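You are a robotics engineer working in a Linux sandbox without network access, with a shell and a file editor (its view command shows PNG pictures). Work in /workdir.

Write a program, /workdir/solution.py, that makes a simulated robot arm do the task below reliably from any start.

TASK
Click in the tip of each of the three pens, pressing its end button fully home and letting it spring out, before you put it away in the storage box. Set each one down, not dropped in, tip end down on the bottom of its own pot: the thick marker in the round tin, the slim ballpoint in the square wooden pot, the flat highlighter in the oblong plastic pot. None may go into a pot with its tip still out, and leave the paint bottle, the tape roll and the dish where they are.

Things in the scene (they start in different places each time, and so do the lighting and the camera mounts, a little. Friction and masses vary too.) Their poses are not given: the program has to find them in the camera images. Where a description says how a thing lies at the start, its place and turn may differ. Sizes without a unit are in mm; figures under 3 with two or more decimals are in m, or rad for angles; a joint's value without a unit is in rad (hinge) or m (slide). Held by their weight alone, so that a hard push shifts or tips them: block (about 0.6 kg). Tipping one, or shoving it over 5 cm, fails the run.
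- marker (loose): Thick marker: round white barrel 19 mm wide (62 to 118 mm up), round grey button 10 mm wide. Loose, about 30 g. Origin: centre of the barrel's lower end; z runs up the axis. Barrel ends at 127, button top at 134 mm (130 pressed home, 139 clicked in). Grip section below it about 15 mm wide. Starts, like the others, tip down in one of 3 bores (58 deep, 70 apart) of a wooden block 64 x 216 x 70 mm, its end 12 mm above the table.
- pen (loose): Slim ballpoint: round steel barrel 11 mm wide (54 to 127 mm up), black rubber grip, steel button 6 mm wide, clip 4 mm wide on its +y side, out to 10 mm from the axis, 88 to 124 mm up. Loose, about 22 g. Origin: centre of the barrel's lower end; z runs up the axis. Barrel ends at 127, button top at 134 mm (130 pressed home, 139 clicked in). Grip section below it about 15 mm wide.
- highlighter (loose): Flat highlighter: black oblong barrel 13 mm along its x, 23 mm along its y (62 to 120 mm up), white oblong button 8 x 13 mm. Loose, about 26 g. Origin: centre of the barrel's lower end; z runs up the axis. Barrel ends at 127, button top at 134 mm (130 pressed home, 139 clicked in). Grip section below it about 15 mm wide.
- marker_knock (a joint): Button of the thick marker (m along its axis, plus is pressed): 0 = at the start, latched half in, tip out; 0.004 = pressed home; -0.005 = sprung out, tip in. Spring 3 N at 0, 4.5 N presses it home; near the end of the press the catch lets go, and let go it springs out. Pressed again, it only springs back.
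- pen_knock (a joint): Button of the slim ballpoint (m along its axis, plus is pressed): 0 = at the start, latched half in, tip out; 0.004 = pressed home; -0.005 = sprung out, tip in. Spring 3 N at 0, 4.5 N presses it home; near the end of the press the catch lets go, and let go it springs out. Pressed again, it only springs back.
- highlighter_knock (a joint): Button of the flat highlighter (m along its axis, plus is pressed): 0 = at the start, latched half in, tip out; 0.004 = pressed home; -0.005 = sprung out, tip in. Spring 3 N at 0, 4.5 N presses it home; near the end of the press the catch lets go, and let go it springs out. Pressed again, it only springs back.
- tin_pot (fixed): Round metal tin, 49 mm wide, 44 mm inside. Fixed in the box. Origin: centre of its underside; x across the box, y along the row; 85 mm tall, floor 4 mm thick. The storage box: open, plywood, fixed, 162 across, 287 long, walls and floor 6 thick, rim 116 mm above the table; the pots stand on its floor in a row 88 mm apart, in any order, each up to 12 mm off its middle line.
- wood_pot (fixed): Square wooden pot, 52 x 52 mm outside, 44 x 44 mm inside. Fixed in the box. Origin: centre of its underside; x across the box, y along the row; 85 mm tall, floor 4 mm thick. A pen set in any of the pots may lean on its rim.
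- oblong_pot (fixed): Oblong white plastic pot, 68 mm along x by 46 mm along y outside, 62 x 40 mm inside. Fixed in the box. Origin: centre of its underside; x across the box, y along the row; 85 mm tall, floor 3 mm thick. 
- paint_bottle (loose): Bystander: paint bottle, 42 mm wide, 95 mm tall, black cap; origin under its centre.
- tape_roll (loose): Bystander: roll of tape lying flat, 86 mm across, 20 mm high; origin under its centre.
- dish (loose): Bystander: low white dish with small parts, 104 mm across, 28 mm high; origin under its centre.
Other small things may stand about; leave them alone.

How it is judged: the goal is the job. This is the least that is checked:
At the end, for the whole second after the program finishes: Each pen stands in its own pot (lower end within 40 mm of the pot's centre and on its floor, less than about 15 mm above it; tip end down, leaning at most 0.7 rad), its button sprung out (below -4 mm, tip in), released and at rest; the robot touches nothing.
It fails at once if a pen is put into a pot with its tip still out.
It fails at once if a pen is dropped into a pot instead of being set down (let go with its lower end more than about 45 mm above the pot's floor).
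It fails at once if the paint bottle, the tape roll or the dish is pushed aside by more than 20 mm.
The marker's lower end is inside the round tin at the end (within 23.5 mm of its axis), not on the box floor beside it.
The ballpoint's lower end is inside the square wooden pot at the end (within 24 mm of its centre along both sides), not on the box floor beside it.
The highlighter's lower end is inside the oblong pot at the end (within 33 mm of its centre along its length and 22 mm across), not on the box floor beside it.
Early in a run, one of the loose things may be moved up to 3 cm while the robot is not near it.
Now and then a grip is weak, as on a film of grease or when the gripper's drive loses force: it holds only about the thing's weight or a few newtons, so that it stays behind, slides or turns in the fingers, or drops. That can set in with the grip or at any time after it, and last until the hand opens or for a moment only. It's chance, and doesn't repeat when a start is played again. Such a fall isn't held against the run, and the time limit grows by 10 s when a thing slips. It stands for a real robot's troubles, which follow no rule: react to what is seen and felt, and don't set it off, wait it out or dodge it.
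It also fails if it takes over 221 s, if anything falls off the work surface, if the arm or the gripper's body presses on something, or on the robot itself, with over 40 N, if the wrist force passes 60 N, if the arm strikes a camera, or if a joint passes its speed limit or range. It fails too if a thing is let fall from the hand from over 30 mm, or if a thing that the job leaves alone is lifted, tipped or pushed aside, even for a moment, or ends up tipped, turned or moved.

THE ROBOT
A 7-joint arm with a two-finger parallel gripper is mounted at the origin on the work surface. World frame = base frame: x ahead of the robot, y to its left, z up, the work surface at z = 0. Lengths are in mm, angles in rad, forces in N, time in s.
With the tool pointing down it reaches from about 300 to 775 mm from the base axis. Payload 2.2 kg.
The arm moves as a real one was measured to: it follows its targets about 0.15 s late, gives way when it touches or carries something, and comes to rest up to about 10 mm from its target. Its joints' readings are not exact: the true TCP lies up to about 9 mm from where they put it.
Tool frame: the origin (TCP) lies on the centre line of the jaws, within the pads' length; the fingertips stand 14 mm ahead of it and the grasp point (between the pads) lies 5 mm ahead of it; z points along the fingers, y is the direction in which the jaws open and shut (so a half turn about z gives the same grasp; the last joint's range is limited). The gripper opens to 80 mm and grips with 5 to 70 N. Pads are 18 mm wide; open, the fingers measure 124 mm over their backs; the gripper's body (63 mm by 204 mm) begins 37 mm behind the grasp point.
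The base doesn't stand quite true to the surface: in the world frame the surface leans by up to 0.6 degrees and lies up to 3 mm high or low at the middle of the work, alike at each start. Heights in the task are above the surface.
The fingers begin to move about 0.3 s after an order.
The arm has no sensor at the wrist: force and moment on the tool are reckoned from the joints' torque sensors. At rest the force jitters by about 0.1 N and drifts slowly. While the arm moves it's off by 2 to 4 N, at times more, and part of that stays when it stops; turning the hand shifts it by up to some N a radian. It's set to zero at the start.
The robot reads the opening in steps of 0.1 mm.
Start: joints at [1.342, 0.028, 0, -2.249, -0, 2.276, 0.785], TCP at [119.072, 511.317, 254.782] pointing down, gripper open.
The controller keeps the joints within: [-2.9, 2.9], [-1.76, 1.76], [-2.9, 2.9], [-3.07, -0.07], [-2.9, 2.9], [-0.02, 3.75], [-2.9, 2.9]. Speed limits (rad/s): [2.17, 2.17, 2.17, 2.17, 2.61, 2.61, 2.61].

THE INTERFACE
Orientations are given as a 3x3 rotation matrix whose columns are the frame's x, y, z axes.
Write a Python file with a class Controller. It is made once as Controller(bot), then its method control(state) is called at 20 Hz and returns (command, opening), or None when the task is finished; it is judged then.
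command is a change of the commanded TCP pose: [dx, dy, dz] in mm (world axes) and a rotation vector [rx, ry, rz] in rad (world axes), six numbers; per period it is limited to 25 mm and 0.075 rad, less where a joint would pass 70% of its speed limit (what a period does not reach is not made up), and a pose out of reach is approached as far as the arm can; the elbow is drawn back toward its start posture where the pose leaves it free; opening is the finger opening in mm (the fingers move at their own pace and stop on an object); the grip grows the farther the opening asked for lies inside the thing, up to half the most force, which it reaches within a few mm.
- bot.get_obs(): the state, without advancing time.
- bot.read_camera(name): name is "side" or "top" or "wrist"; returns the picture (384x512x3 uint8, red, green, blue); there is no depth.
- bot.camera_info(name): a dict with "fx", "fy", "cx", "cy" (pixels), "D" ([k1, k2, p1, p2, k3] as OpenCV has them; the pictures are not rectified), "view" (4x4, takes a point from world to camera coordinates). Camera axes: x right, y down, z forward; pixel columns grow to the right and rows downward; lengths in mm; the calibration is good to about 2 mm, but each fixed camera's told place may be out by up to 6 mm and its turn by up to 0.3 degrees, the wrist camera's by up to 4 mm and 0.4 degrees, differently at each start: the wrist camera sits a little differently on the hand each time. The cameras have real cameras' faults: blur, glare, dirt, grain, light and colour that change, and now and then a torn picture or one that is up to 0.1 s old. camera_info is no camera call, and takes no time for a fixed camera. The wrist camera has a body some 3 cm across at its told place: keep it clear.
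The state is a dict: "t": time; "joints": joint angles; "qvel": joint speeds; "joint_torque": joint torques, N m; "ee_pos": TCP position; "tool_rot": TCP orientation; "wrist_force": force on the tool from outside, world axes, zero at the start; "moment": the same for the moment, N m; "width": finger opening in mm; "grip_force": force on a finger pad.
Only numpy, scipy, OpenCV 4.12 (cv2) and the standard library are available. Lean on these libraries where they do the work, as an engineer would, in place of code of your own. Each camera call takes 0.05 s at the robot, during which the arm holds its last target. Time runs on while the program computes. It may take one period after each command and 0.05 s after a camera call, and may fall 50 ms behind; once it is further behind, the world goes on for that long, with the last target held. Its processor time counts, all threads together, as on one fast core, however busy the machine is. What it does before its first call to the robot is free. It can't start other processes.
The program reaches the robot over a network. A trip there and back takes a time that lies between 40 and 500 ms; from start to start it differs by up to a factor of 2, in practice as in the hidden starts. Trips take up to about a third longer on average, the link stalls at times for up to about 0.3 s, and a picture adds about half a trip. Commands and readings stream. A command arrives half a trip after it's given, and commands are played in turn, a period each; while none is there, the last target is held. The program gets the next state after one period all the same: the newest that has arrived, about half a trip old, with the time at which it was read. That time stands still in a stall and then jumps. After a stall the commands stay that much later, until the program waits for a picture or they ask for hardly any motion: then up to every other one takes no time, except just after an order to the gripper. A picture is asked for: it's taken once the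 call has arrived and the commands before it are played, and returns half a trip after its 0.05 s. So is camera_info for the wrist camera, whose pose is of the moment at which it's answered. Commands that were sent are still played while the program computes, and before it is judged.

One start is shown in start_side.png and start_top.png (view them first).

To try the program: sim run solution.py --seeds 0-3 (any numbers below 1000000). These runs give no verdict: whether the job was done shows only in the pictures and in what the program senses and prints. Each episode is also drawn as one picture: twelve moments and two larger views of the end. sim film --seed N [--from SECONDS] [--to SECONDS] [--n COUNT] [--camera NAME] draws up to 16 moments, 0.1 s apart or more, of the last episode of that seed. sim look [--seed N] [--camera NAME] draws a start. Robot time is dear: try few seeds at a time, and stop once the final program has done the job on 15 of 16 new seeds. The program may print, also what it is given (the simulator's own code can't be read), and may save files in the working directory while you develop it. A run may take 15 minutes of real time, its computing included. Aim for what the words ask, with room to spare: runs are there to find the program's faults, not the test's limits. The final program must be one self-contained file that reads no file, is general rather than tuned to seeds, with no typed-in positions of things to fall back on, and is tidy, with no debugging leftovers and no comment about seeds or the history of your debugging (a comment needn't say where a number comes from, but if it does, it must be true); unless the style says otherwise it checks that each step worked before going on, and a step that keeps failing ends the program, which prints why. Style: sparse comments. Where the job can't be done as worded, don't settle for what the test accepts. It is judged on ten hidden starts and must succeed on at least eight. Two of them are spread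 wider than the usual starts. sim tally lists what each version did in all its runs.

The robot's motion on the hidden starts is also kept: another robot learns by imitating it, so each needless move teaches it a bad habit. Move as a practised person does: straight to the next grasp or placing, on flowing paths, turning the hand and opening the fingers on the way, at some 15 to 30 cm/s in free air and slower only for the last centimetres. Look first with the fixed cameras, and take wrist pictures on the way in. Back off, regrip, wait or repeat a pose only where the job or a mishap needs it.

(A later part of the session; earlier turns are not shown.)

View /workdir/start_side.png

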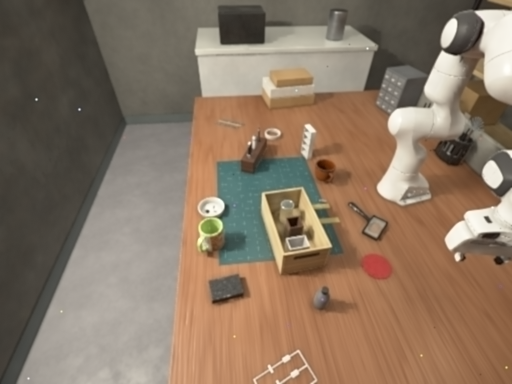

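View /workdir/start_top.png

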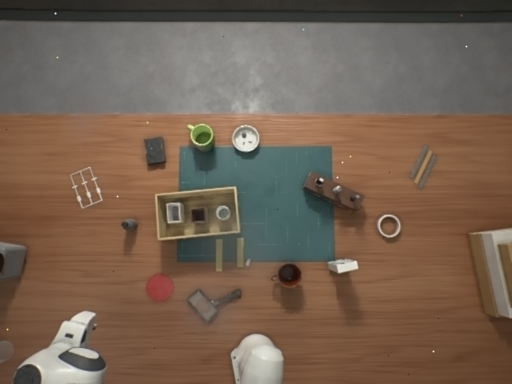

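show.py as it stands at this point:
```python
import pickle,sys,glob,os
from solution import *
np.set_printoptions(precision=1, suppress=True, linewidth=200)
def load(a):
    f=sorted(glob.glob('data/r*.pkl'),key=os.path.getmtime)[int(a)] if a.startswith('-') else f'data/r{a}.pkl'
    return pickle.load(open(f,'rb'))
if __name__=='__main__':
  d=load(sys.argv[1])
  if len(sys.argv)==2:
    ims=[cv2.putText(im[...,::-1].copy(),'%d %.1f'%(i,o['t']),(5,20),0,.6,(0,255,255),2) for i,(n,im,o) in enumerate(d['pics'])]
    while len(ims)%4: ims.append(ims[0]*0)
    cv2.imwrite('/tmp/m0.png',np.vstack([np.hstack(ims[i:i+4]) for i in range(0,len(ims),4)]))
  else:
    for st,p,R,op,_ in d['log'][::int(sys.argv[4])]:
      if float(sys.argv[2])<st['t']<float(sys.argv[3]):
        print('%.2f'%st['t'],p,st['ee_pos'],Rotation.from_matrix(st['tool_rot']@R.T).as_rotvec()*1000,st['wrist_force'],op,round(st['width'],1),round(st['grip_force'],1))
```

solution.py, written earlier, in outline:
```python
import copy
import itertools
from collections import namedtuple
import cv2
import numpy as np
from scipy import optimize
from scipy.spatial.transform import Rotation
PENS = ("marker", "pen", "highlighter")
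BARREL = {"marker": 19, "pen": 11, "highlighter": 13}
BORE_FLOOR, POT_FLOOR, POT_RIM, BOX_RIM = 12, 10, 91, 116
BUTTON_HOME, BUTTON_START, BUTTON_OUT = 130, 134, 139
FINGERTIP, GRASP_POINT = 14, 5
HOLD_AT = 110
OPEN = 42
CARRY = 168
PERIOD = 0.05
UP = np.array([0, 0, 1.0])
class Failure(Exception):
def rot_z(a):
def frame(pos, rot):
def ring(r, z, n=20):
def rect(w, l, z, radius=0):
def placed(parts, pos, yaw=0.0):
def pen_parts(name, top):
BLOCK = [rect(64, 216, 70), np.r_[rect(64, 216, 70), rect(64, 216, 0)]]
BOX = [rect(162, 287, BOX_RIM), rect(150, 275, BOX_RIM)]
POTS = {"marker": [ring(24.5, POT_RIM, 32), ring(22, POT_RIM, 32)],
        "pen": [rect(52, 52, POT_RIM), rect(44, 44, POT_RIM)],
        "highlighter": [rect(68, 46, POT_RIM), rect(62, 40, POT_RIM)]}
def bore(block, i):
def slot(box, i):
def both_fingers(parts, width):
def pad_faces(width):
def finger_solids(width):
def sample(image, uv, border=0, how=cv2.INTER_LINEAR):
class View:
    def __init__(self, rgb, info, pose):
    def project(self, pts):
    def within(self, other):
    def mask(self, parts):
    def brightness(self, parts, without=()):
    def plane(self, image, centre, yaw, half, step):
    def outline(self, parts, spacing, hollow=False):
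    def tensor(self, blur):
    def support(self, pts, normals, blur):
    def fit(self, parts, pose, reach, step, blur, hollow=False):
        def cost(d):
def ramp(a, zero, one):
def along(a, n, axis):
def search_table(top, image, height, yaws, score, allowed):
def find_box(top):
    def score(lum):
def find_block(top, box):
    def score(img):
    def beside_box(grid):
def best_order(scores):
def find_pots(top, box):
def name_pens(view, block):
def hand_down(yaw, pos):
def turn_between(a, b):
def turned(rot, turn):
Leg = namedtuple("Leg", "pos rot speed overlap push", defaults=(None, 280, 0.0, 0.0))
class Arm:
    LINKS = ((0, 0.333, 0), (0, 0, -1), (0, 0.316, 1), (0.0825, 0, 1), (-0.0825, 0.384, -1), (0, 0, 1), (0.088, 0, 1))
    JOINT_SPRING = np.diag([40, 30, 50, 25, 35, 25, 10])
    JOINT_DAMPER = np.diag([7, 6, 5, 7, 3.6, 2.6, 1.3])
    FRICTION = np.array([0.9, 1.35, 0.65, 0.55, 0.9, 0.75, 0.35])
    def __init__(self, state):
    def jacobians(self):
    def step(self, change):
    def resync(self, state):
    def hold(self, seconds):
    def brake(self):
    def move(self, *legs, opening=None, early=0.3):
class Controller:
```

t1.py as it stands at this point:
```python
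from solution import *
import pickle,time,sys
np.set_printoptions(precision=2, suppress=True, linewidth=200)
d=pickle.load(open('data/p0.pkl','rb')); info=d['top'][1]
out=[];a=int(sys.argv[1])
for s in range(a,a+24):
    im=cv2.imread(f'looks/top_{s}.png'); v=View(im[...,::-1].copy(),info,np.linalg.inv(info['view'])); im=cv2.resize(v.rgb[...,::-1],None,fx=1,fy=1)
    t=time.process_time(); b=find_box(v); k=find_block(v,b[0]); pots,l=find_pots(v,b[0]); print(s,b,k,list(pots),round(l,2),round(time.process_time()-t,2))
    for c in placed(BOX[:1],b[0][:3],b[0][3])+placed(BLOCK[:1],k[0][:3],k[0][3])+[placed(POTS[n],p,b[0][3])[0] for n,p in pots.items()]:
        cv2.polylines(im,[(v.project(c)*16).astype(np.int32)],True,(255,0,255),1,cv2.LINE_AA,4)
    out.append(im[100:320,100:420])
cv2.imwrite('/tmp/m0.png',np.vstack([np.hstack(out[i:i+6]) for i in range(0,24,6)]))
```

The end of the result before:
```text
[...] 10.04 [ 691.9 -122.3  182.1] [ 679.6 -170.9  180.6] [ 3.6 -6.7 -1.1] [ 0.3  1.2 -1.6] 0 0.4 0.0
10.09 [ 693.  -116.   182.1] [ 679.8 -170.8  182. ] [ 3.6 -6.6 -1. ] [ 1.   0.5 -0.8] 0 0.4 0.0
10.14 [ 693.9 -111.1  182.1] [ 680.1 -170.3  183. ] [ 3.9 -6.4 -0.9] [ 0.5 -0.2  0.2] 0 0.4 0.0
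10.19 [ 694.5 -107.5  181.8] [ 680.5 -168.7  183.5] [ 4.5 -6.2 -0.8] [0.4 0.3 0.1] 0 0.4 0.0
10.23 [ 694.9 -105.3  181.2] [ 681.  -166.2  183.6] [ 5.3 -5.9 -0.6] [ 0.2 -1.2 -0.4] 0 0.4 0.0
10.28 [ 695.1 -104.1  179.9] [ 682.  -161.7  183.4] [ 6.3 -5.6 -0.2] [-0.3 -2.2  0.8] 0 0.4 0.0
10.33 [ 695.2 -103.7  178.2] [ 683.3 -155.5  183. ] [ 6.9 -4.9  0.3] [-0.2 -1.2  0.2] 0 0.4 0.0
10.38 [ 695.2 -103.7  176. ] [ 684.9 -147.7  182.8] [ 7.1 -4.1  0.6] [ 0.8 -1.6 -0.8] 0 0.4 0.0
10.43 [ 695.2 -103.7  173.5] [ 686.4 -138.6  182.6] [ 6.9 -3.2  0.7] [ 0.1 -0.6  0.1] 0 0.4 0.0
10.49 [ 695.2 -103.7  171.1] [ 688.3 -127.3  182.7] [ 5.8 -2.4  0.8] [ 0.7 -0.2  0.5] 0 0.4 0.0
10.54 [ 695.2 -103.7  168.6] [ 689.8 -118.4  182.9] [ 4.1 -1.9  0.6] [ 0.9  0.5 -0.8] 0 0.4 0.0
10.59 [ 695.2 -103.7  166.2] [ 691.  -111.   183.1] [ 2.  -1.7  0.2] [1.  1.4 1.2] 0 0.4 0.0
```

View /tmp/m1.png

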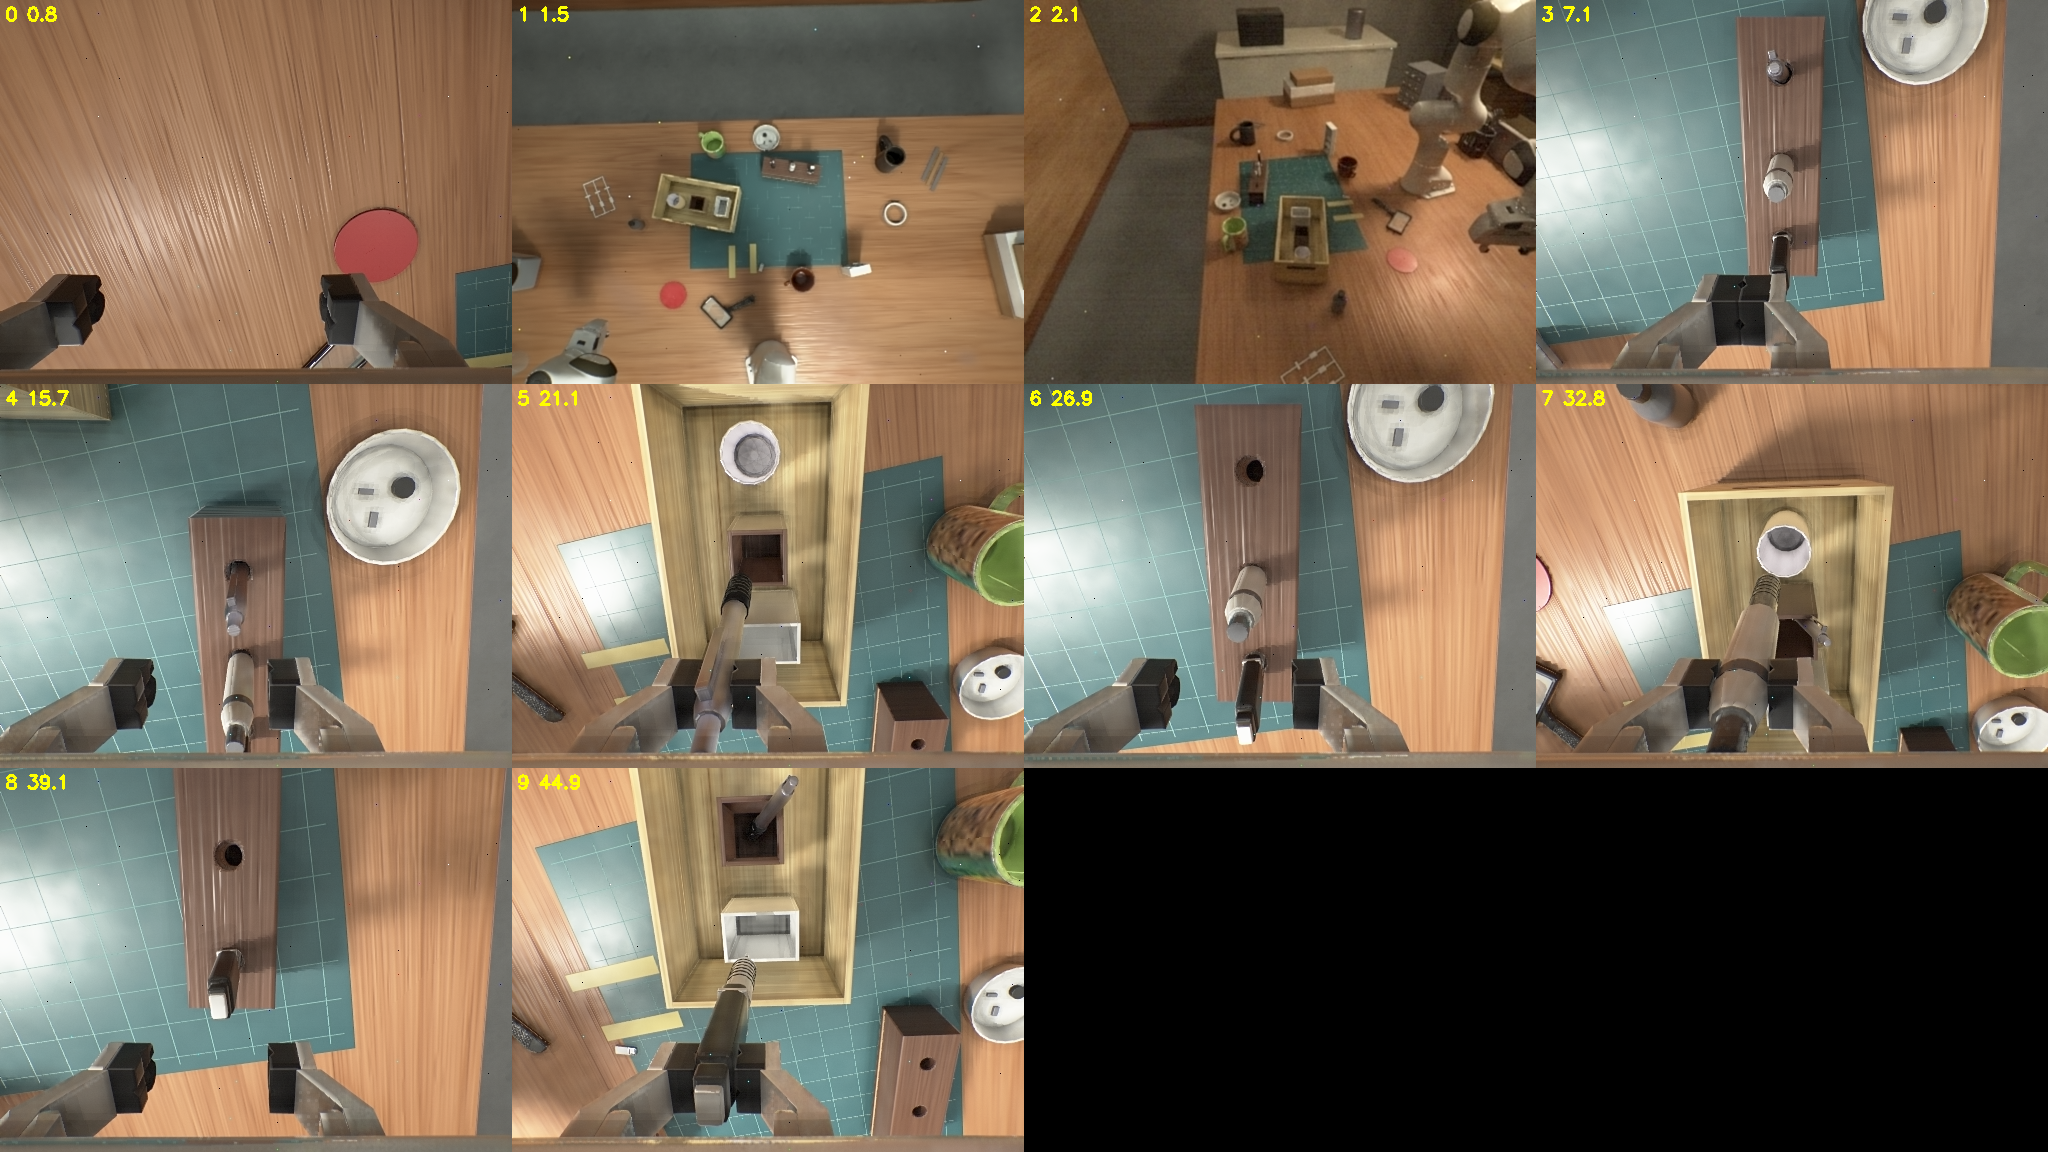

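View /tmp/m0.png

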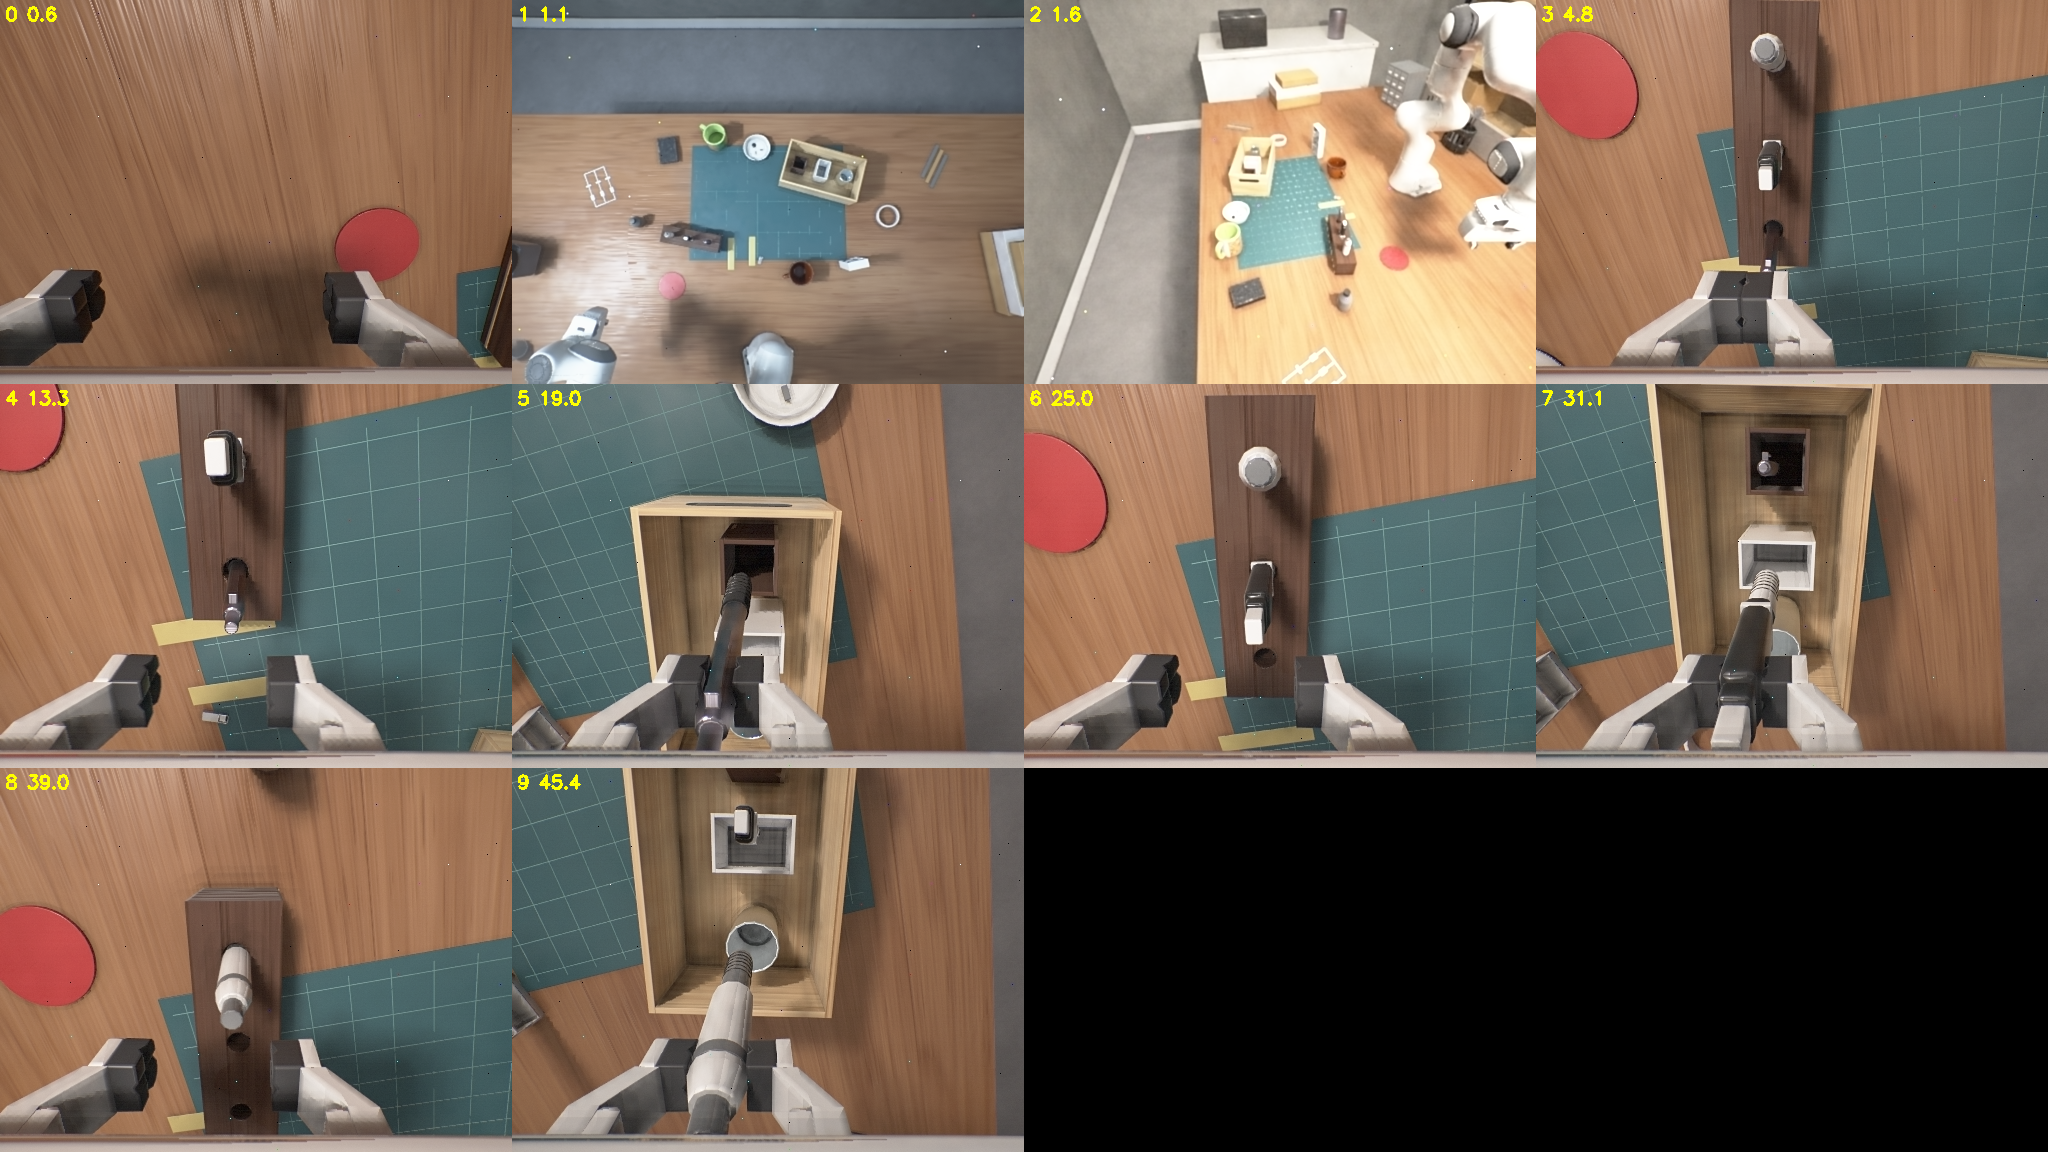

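```bash
cd /workdir; cat > t8.py <<'E'
from show import *
a=load('221829102');b=load('221829101')
z=lambda im,x,y,w=100,h=130:cv2.resize(im[y:y+h,x:x+w,::-1],None,fx=4,fy=4,interpolation=cv2.INTER_CUBIC)
cv2.imwrite('/tmp/m0.png',np.vstack([np.hstack([z(a['pics'][6][1],180,254),z(a['pics'][8][1],180,150),z(a['pics'][9][1],160,254)]),np.hstack([z(b['pics'][3][1],180,100),z(b['pics'][6][1],180,150),z(b['pics'][7][1],160,254)])]))
E
python3 t8.py; sim film --seed 4 --from 8.3 --to 10.3 --n 12 --camera wrist
```

View /tmp/m0.png

```text
picture: /workdir/pics/part_0_4.png
```

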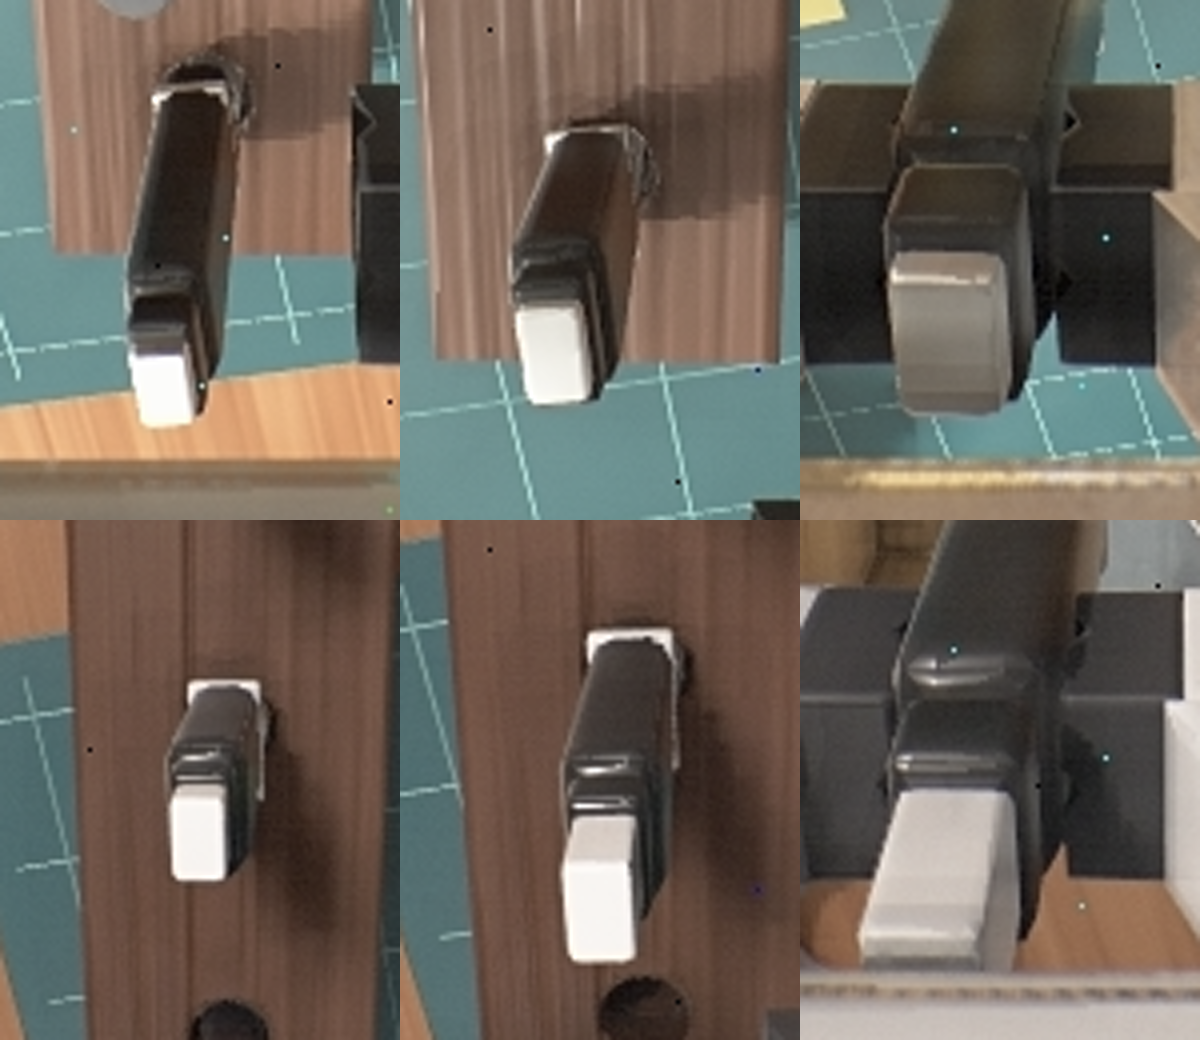

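```bash
cd /workdir; for s in $(seq 24 95); do sim look --seed $s --camera top >/tmp/o; cp $(awk '{print $2}' /tmp/o) looks/top_$s.png; done
cat > calib_looks.py <<'E'
# offline only: recover each look's camera pose from the mat so the search can be tested with the right scale
from show import *
d=pickle.load(open('data/p0.pkl','rb')); info=d['top'][1]
ref=View(d['top'][0],info,np.linalg.inv(info['view']))
def corners(v):
    L=cv2.GaussianBlur(v.log,(0,0),1); t=L[...,1]-L[...,0]; m=np.uint8((t>0.02)&(L[...,2]>L[...,0])); m[:125]=0; m[290:]=0; m[:,:150]=0; m[:,370:]=0
    m=cv2.morphologyEx(m,cv2.MORPH_OPEN,np.ones((5,5))); n,lab,st,_=cv2.connectedComponentsWithStats(m)
    keep=[i for i in range(1,n) if st[i,4]>400 and st[i,1]+st[i,3]>160]; return np.float32(np.isin(lab,keep))
def ext(m):
    c=np.vstack([x[:,0] for x in cv2.findContours(np.uint8(m),0,1)[0]]).astype(np.float32); return cv2.minAreaRect(c)
r0=ext(corners(ref)); print(r0); S={}
for s in range(96):
    v=View(cv2.imread(f'looks/top_{s}.png')[...,::-1].copy(),info,ref.pose)
    best=None
    for dz in range(-60,61,15):
        p=ref.pose.copy(); p[2,3]+=dz; v.pose=p
        def score(lum):
            sides = []
            for axis, offset, length in ((0, 26, 91), (1, 47, 49)):
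                a, b = lum - np.roll(lum, 2, axis), lum - np.roll(lum, -2, axis)
                ridge = along(np.clip(np.minimum(a, b) / 2 + (a + b) / 4, -0.1, 0.4), length, 1 - axis)
                sides += [np.roll(ridge, k, axis) for k in (offset, -offset)]
            return (sum(sides) / 4 + np.minimum.reduce(sides)) / 2
        sc=search_table(v,v.log[...,:2].mean(2),116,np.radians(np.arange(-40,41,2.5)),score,lambda g:True)[1]
        if best is None or sc>best[0]: best=sc,dz
    S[s]=best[1]
print(S); pickle.dump(S,open('looks/dz.pkl','wb'))
E
python3 calib_looks.py
cat > t1.py <<'E'
from solution import *
import pickle,time,sys
np.set_printoptions(precision=2, suppress=True, linewidth=200)
d=pickle.load(open('data/p0.pkl','rb')); info=d['top'][1]; dz=pickle.load(open('looks/dz.pkl','rb'))
out=[];seeds=eval(sys.argv[1])
for s in seeds:
    P=np.linalg.inv(info['view']); P[2,3]+=dz[s]
    im=cv2.imread(f'looks/top_{s}.png'); v=View(im[...,::-1].copy(),info,P); im=cv2.resize(v.rgb[...,::-1],None,fx=1,fy=1)
    t=time.process_time(); b=find_box(v); k=find_block(v,b[0]); pots,l=find_pots(v,b[0])
    for c in placed(BOX[:1],b[0][:3],b[0][3])+placed(BLOCK[:1],k[0][:3],k[0][3])+[placed(POTS[n],p,b[0][3])[0] for n,p in pots.items()]:
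        cv2.polylines(im,[(v.project(c)*16).astype(np.int32)],True,(255,0,255),1,cv2.LINE_AA,4)
    out.append(cv2.putText(im[120:290,110:400].copy(),'%d box %.2f blk %.2f pots %.2f'%(s,b[1],k[1],l),(2,165),0,.5,(0,255,255),1))
while len(out)%7: out.append(out[0]*0)
cv2.imwrite(sys.argv[2],np.vstack([np.hstack(out[i:i+7]) for i in range(0,len(out),7)]))
E
python3 t1.py "range(0,49)" /tmp/m0.png & python3 t1.py "range(49,96)" /tmp/m1.png; wait
```

View /tmp/m0.png

View /tmp/m1.png

```text
((268.96160888671875, 201.798828125), (178.3262939453125, 127.29002380371094), 3.66778826713562)
{0: 0, 1: 15, 2: -15, 3: 0, 4: 15, 5: 30, 6: -15, 7: 0, 8: 15, 9: 0, 10: 15, 11: 30, 12: -15, 13: 15, 14: 0, 15: 15, 16: -30, 17: 0, 18: 0, 19: 15, 20: 45, 21: 0, 22: 0, 23: 0, 24: 30, 25: 30, 26: 0, 27: 15, 28: 30, 29: -15, 30: -15, 31: -15, 32: -15, 33: -15, 34: 45, 35: 0, 36: -15, 37: -15, 38: 15, 39: -15, 40: -15, 41: 15, 42: 15, 43: -15, 44: -15, 45: 0, 46: 0, 47: -15, 48: -15, 49: 15, 50: 15, 51: -15, 52: 0, 53: 0, 54: 0, 55: 30, 56: 15, 57: -15, 58: -15, 59: 30, 60: 0, 61: -15, 62: 30, 63: 15, 64: 0, 65: 0, 66: 0, 67: 30, 68: 0, 69: -15, 70: 15, 71: -15, 72: 0, 73: -15, 74: 15, 75: 0, 76: -15, 77: 0, 78: -15, 79: -15, 80: 30, 81: -15, 82: 15, 83: 15, 84: -15, 85: 0, 86: 15, 87: 15, 88: 0, 89: -15, 90: 0, 91: 0, 92: 0, 93: 15, 94: 0, 95: 30}
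```

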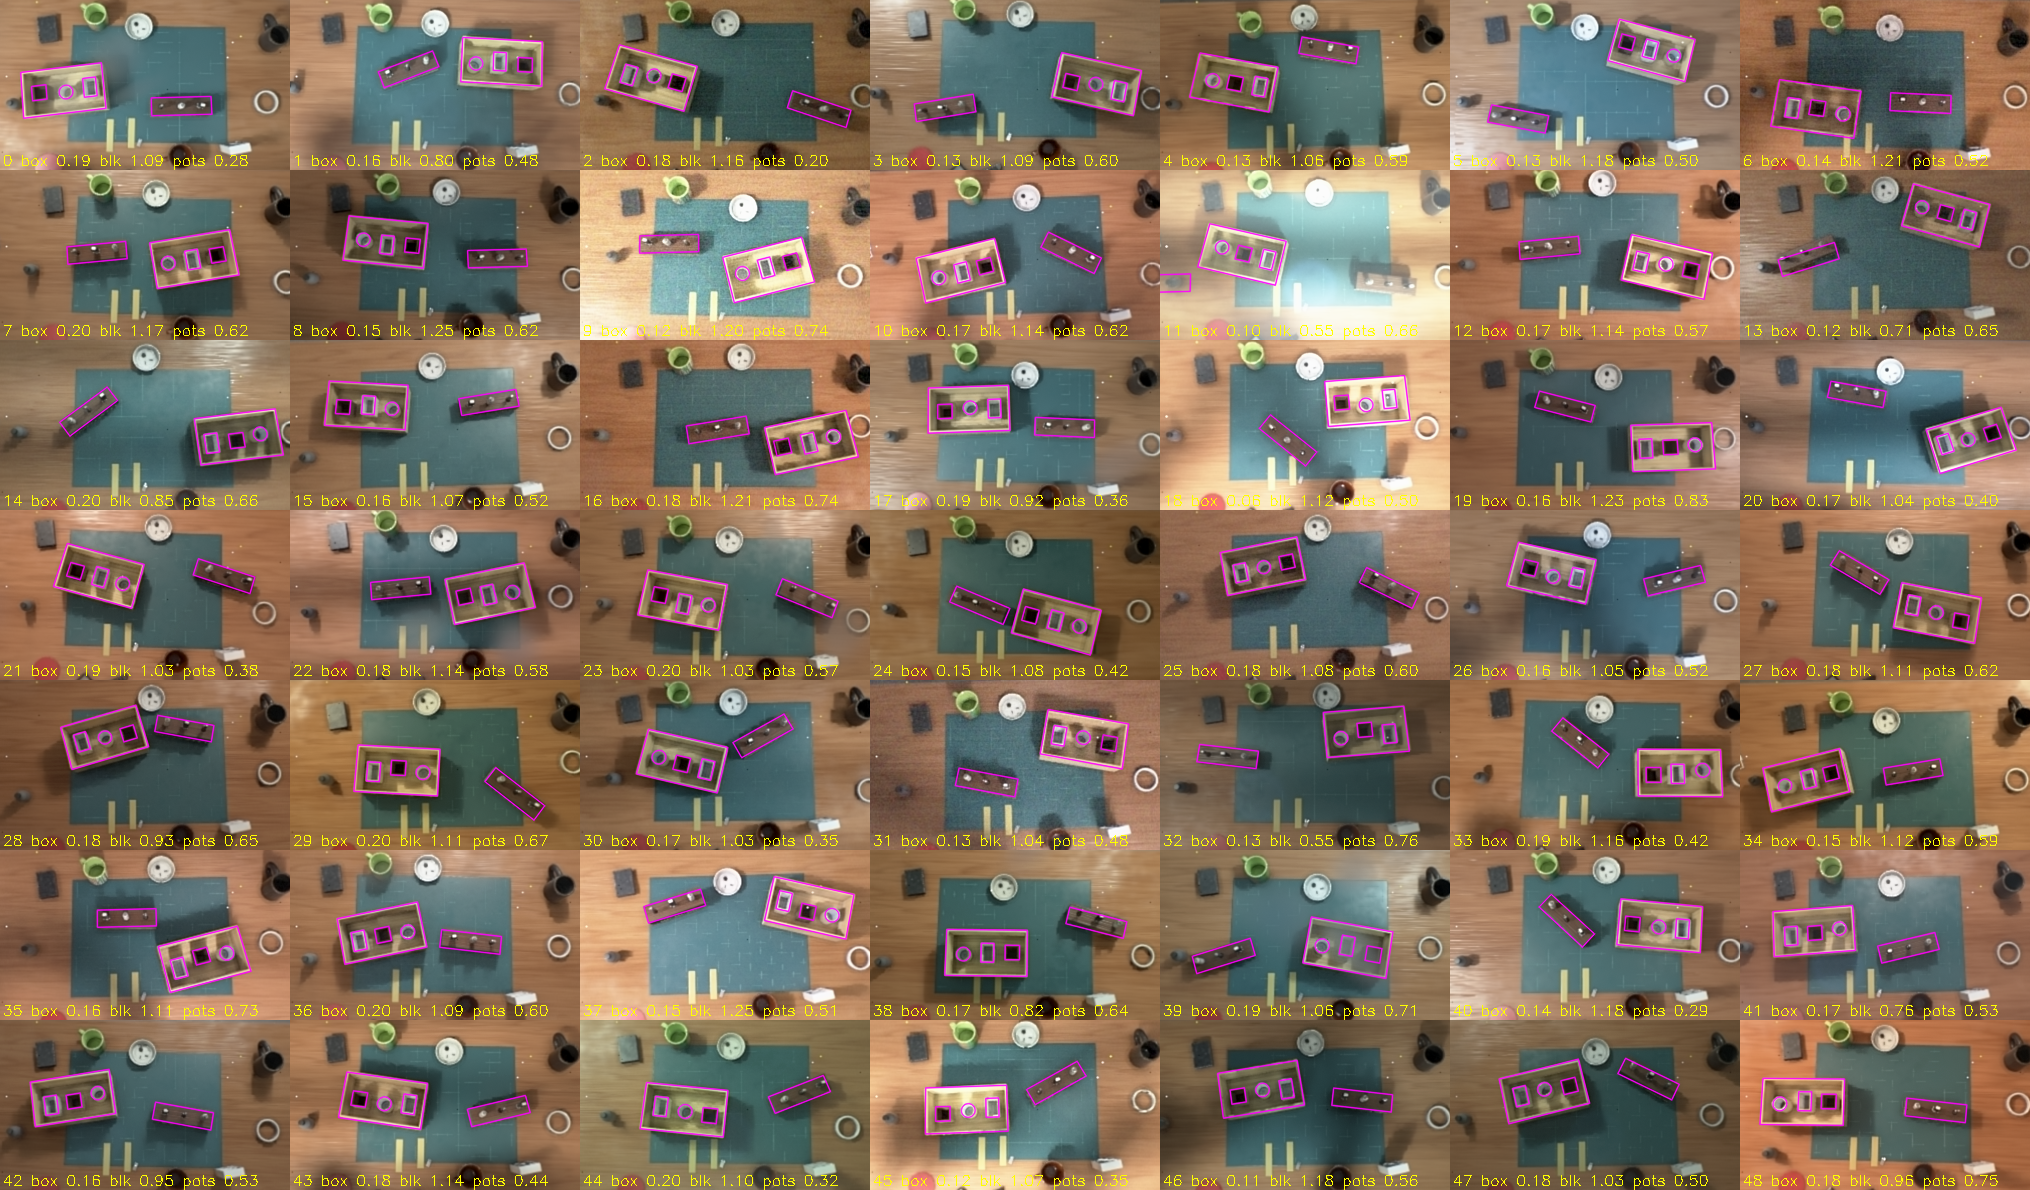

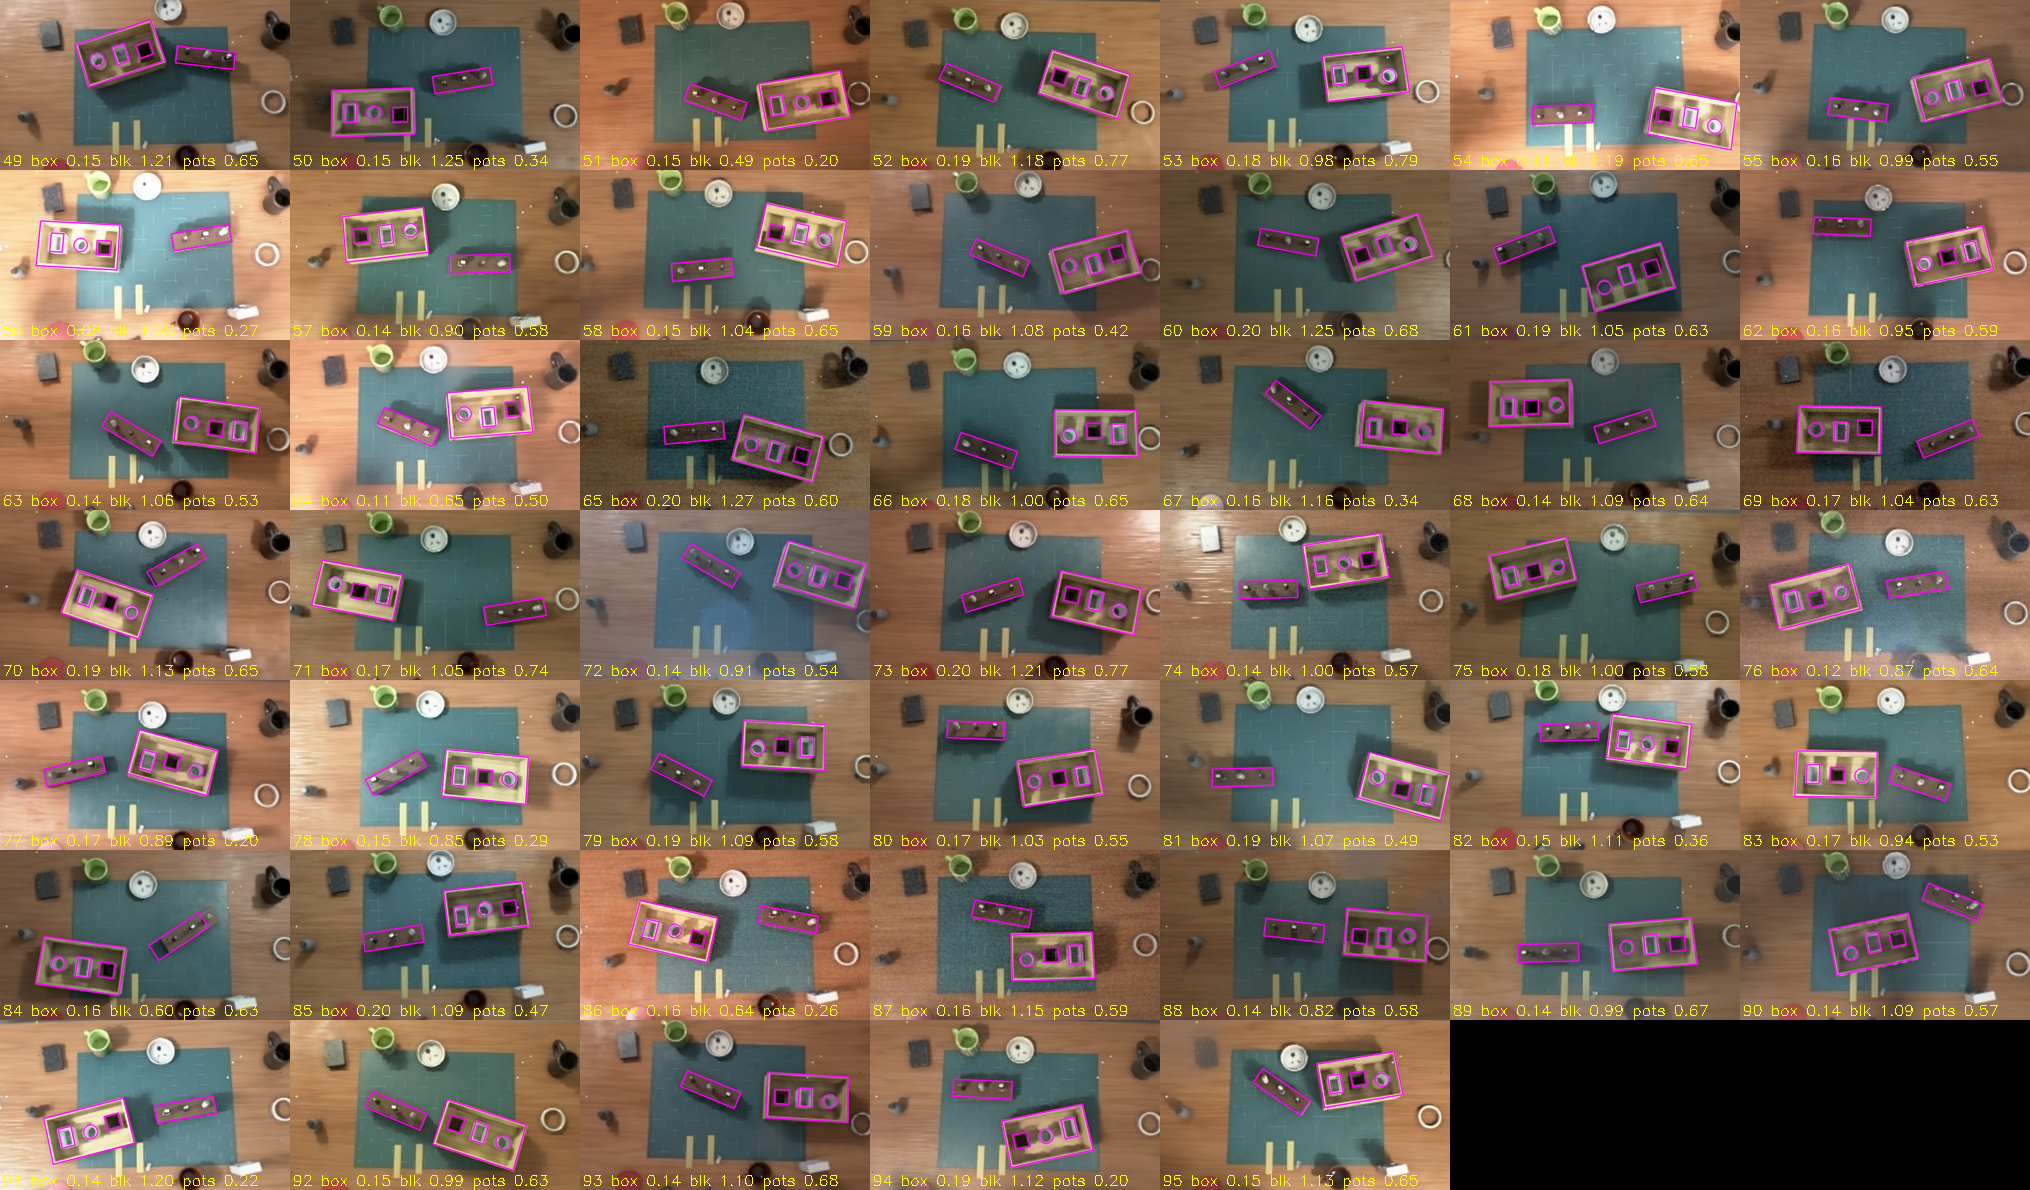

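```bash
cd /workdir; cat > t9.py <<'E'
from solution import *
import pickle
from multiprocessing import Pool
np.set_printoptions(precision=2, suppress=True, linewidth=200)
d=pickle.load(open('data/p0.pkl','rb')); info=d['top'][1]; dz=pickle.load(open('looks/dz.pkl','rb'))
def view(s):
    P=np.linalg.inv(info['view']); P[2,3]+=dz[s]
    return View(cv2.imread(f'looks/top_{s}.png')[...,::-1].copy(),info,P)
def one(s):
    v=view(s); b=find_box(v)[0]; k,sc=find_block(v,b)
    if s==11: k=np.array([440,-225,0,-.08])
    if s in(11,84): k=v.fit(BLOCK[:1],k,[45,45,0,.1],[3,3,1,.03],1.0)[0]
    log = cv2.medianBlur(v.log, 3); middle = log[60:-60, 60:-60]; D=log - np.median(middle[middle[..., 0] - middle[..., 1] > 0.05], 0)
    r,g,bb=np.median(D[v.mask(placed(BLOCK[:1],k[:3],k[3]))>0],0)
    return b,k,np.array([sc,r-g,g-bb,g])
if __name__=='__main__':
    R=Pool(4).map(one,range(96)); pickle.dump(R,open('looks/truth.pkl','wb'))
    A=np.array([r[2] for r in R]); print(np.percentile(A,[0,5,50,95,100],axis=0))
    for s in np.argsort(A[:,0])[:12]: print(s,A[s],R[s][1])
    K=np.array([r[1] for r in R]);B=np.array([r[0] for r in R]); print(K.min(0),K.max(0),B.min(0),B.max(0))
E
python3 t9.py
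```

```text
[[ 0.49 -0.18 -0.24 -0.65]
 [ 0.65 -0.16 -0.2  -0.52]
 [ 1.08 -0.1  -0.15 -0.27]
 [ 1.23 -0.04 -0.09 -0.12]
 [ 1.27  0.04 -0.05  0.01]]
51 [ 0.49 -0.06 -0.05 -0.12] [481.79  44.15   0.    -0.31]
11 [ 0.55 -0.11 -0.12  0.01] [ 450.22 -262.32    0.     -0.1 ]
32 [ 0.55 -0.14 -0.15  0.  ] [570.57 290.9    0.    -0.1 ]
84 [ 0.6  -0.17 -0.15 -0.02] [ 566.36 -152.66    0.      0.59]
86 [ 0.64  0.04 -0.06 -0.33] [ 605.98 -221.83    0.     -0.17]
64 [ 0.65 -0.07 -0.06 -0.12] [536.75 108.09   0.    -0.38]
13 [ 0.71 -0.12 -0.14 -0.2 ] [527.04 292.3    0.     0.31]
41 [ 0.76 -0.17 -0.15 -0.17] [499.93 -74.92   0.     0.24]
1 [ 0.8  -0.17 -0.15 -0.19] [603.96 109.97   0.     0.38]
88 [ 0.82 -0.14 -0.19 -0.2 ] [560.41  50.64   0.    -0.1 ]
38 [ 0.82 -0.15 -0.19 -0.13] [ 594.75 -288.83    0.     -0.24]
14 [ 0.85 -0.13 -0.13 -0.16] [592.41 217.98   0.     0.66]
[ 419.44 -324.12    0.     -0.73] [688.17 300.37   0.     0.66] [ 425.96 -335.58    0.     -0.31] [687.88 298.1    0.     0.35]
```

```bash
cd /workdir; cat > t10.py <<'E'
from t9 import *
import sys
T=pickle.load(open('looks/truth.pkl','rb')); cv2.setNumThreads(1)
def go(a):
    s,(we,wp,wo,y0,y1,g0,g1)=a; top=view(s); box,k,_=T[s]
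    log = cv2.medianBlur(top.log, 3); middle = log[60:-60, 60:-60]
    r, g, b = cv2.split(log - np.median(middle[middle[..., 0] - middle[..., 1] > 0.05], 0))
    like = ramp(r - g, -0.3, -0.17) * ramp(r - g, 0.25, 0.12) * ramp(g - b, y0, y1) * ramp(g, g0, g1)
    spots = cv2.dilate(ramp(cv2.morphologyEx(cv2.blur(top.log[...,2],(2,2)),cv2.MORPH_TOPHAT,np.ones((9,9))),0.1,0.4),np.ones((3,3)))
    def score(img):
        like = img[..., 3].copy()
        inner, outer = cv2.blur(like, (71, 21)), cv2.blur(like, (85, 35))
        sides = []
        for axis, offset, length in ((0, 11, 69), (1, 36, 19)):
            d = along(np.roll(img, 1, axis) - np.roll(img, -1, axis), 9, 1 - axis)
            edge = along(np.minimum(np.sqrt((d * d) @ np.float32([1, 1, 1, 0])), 0.3), length, 1 - axis)
            sides += [np.roll(edge, k, axis) for k in (offset, -offset)]
        return (1+wo/2) * inner - wo * outer + we*(sum(sides) / 4 + np.minimum.reduce(sides))
    bb=lambda grid:(abs((grid - box[:3]) @ rot_z(box[3]))[..., :2] > [105, 170]).any(-1)
    near=lambda grid:np.linalg.norm(grid[...,:2]-k[:2],axis=-1)<30
    f=lambda al:search_table(top, np.dstack([top.log, like]), 70, np.radians(np.arange(-90, 90, 4)), score, al)
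    far=lambda grid:np.linalg.norm(grid[...,:2]-k[:2],axis=-1)>100
    return f(near)[1],f(lambda g:bb(g)&far(g))[1],np.linalg.norm(f(bb)[0][:2]-k[:2])
if __name__=='__main__':
  with Pool(4) as P:
    for c in [(1,0,1.4,-.03,-.11,.05,-.2),(1,0,1.4,-.02,-.08,.2,0),(1.6,0,1.4,-.02,-.08,.2,0),(1.6,0,1.4,-.01,-.06,.25,.05),(2.2,0,1.4,-.01,-.07,.25,.05)]:
        A=np.array(P.map(go,[(s,c) for s in range(96)])); m=A[:,0]-A[:,1]; o=np.argsort(m)[:6]
        print(c,o,m[o],'true min',A[:,0].min().round(2),'false max',A[:,1].max().round(2),'err',np.sort(A[:,2])[-4:])
E
python3 t10.py
```

```text
(1, 0, 1.4, -0.03, -0.11, 0.05, -0.2) [86 11 51 32 84 64] [-0.08 -0.05  0.04  0.06  0.12  0.14] true min 0.49 false max 0.78 err [ 12.    49.8  568.51 803.66]
(1, 0, 1.4, -0.02, -0.08, 0.2, 0) [86 23 11 51 77 72] [0.08 0.12 0.26 0.27 0.3  0.3 ] true min 0.76 false max 0.87 err [12.   12.   27.17 27.21]
(1.6, 0, 1.4, -0.02, -0.08, 0.2, 0) [86 23 51 72 77 88] [0.06 0.14 0.23 0.28 0.29 0.34] true min 0.95 false max 1.06 err [12.   27.02 27.21 49.8 ]
(1.6, 0, 1.4, -0.01, -0.06, 0.25, 0.05) [23 86 72 77 53 14] [0.09 0.16 0.24 0.27 0.32 0.35] true min 1.05 false max 1.09 err [11.68 12.   27.02 27.42]
(2.2, 0, 1.4, -0.01, -0.07, 0.25, 0.05) [86 23 72 53 77 14] [0.1  0.11 0.22 0.24 0.27 0.29] true min 1.19 false max 1.27 err [27.02 27.42 33.14 49.8 ]
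```

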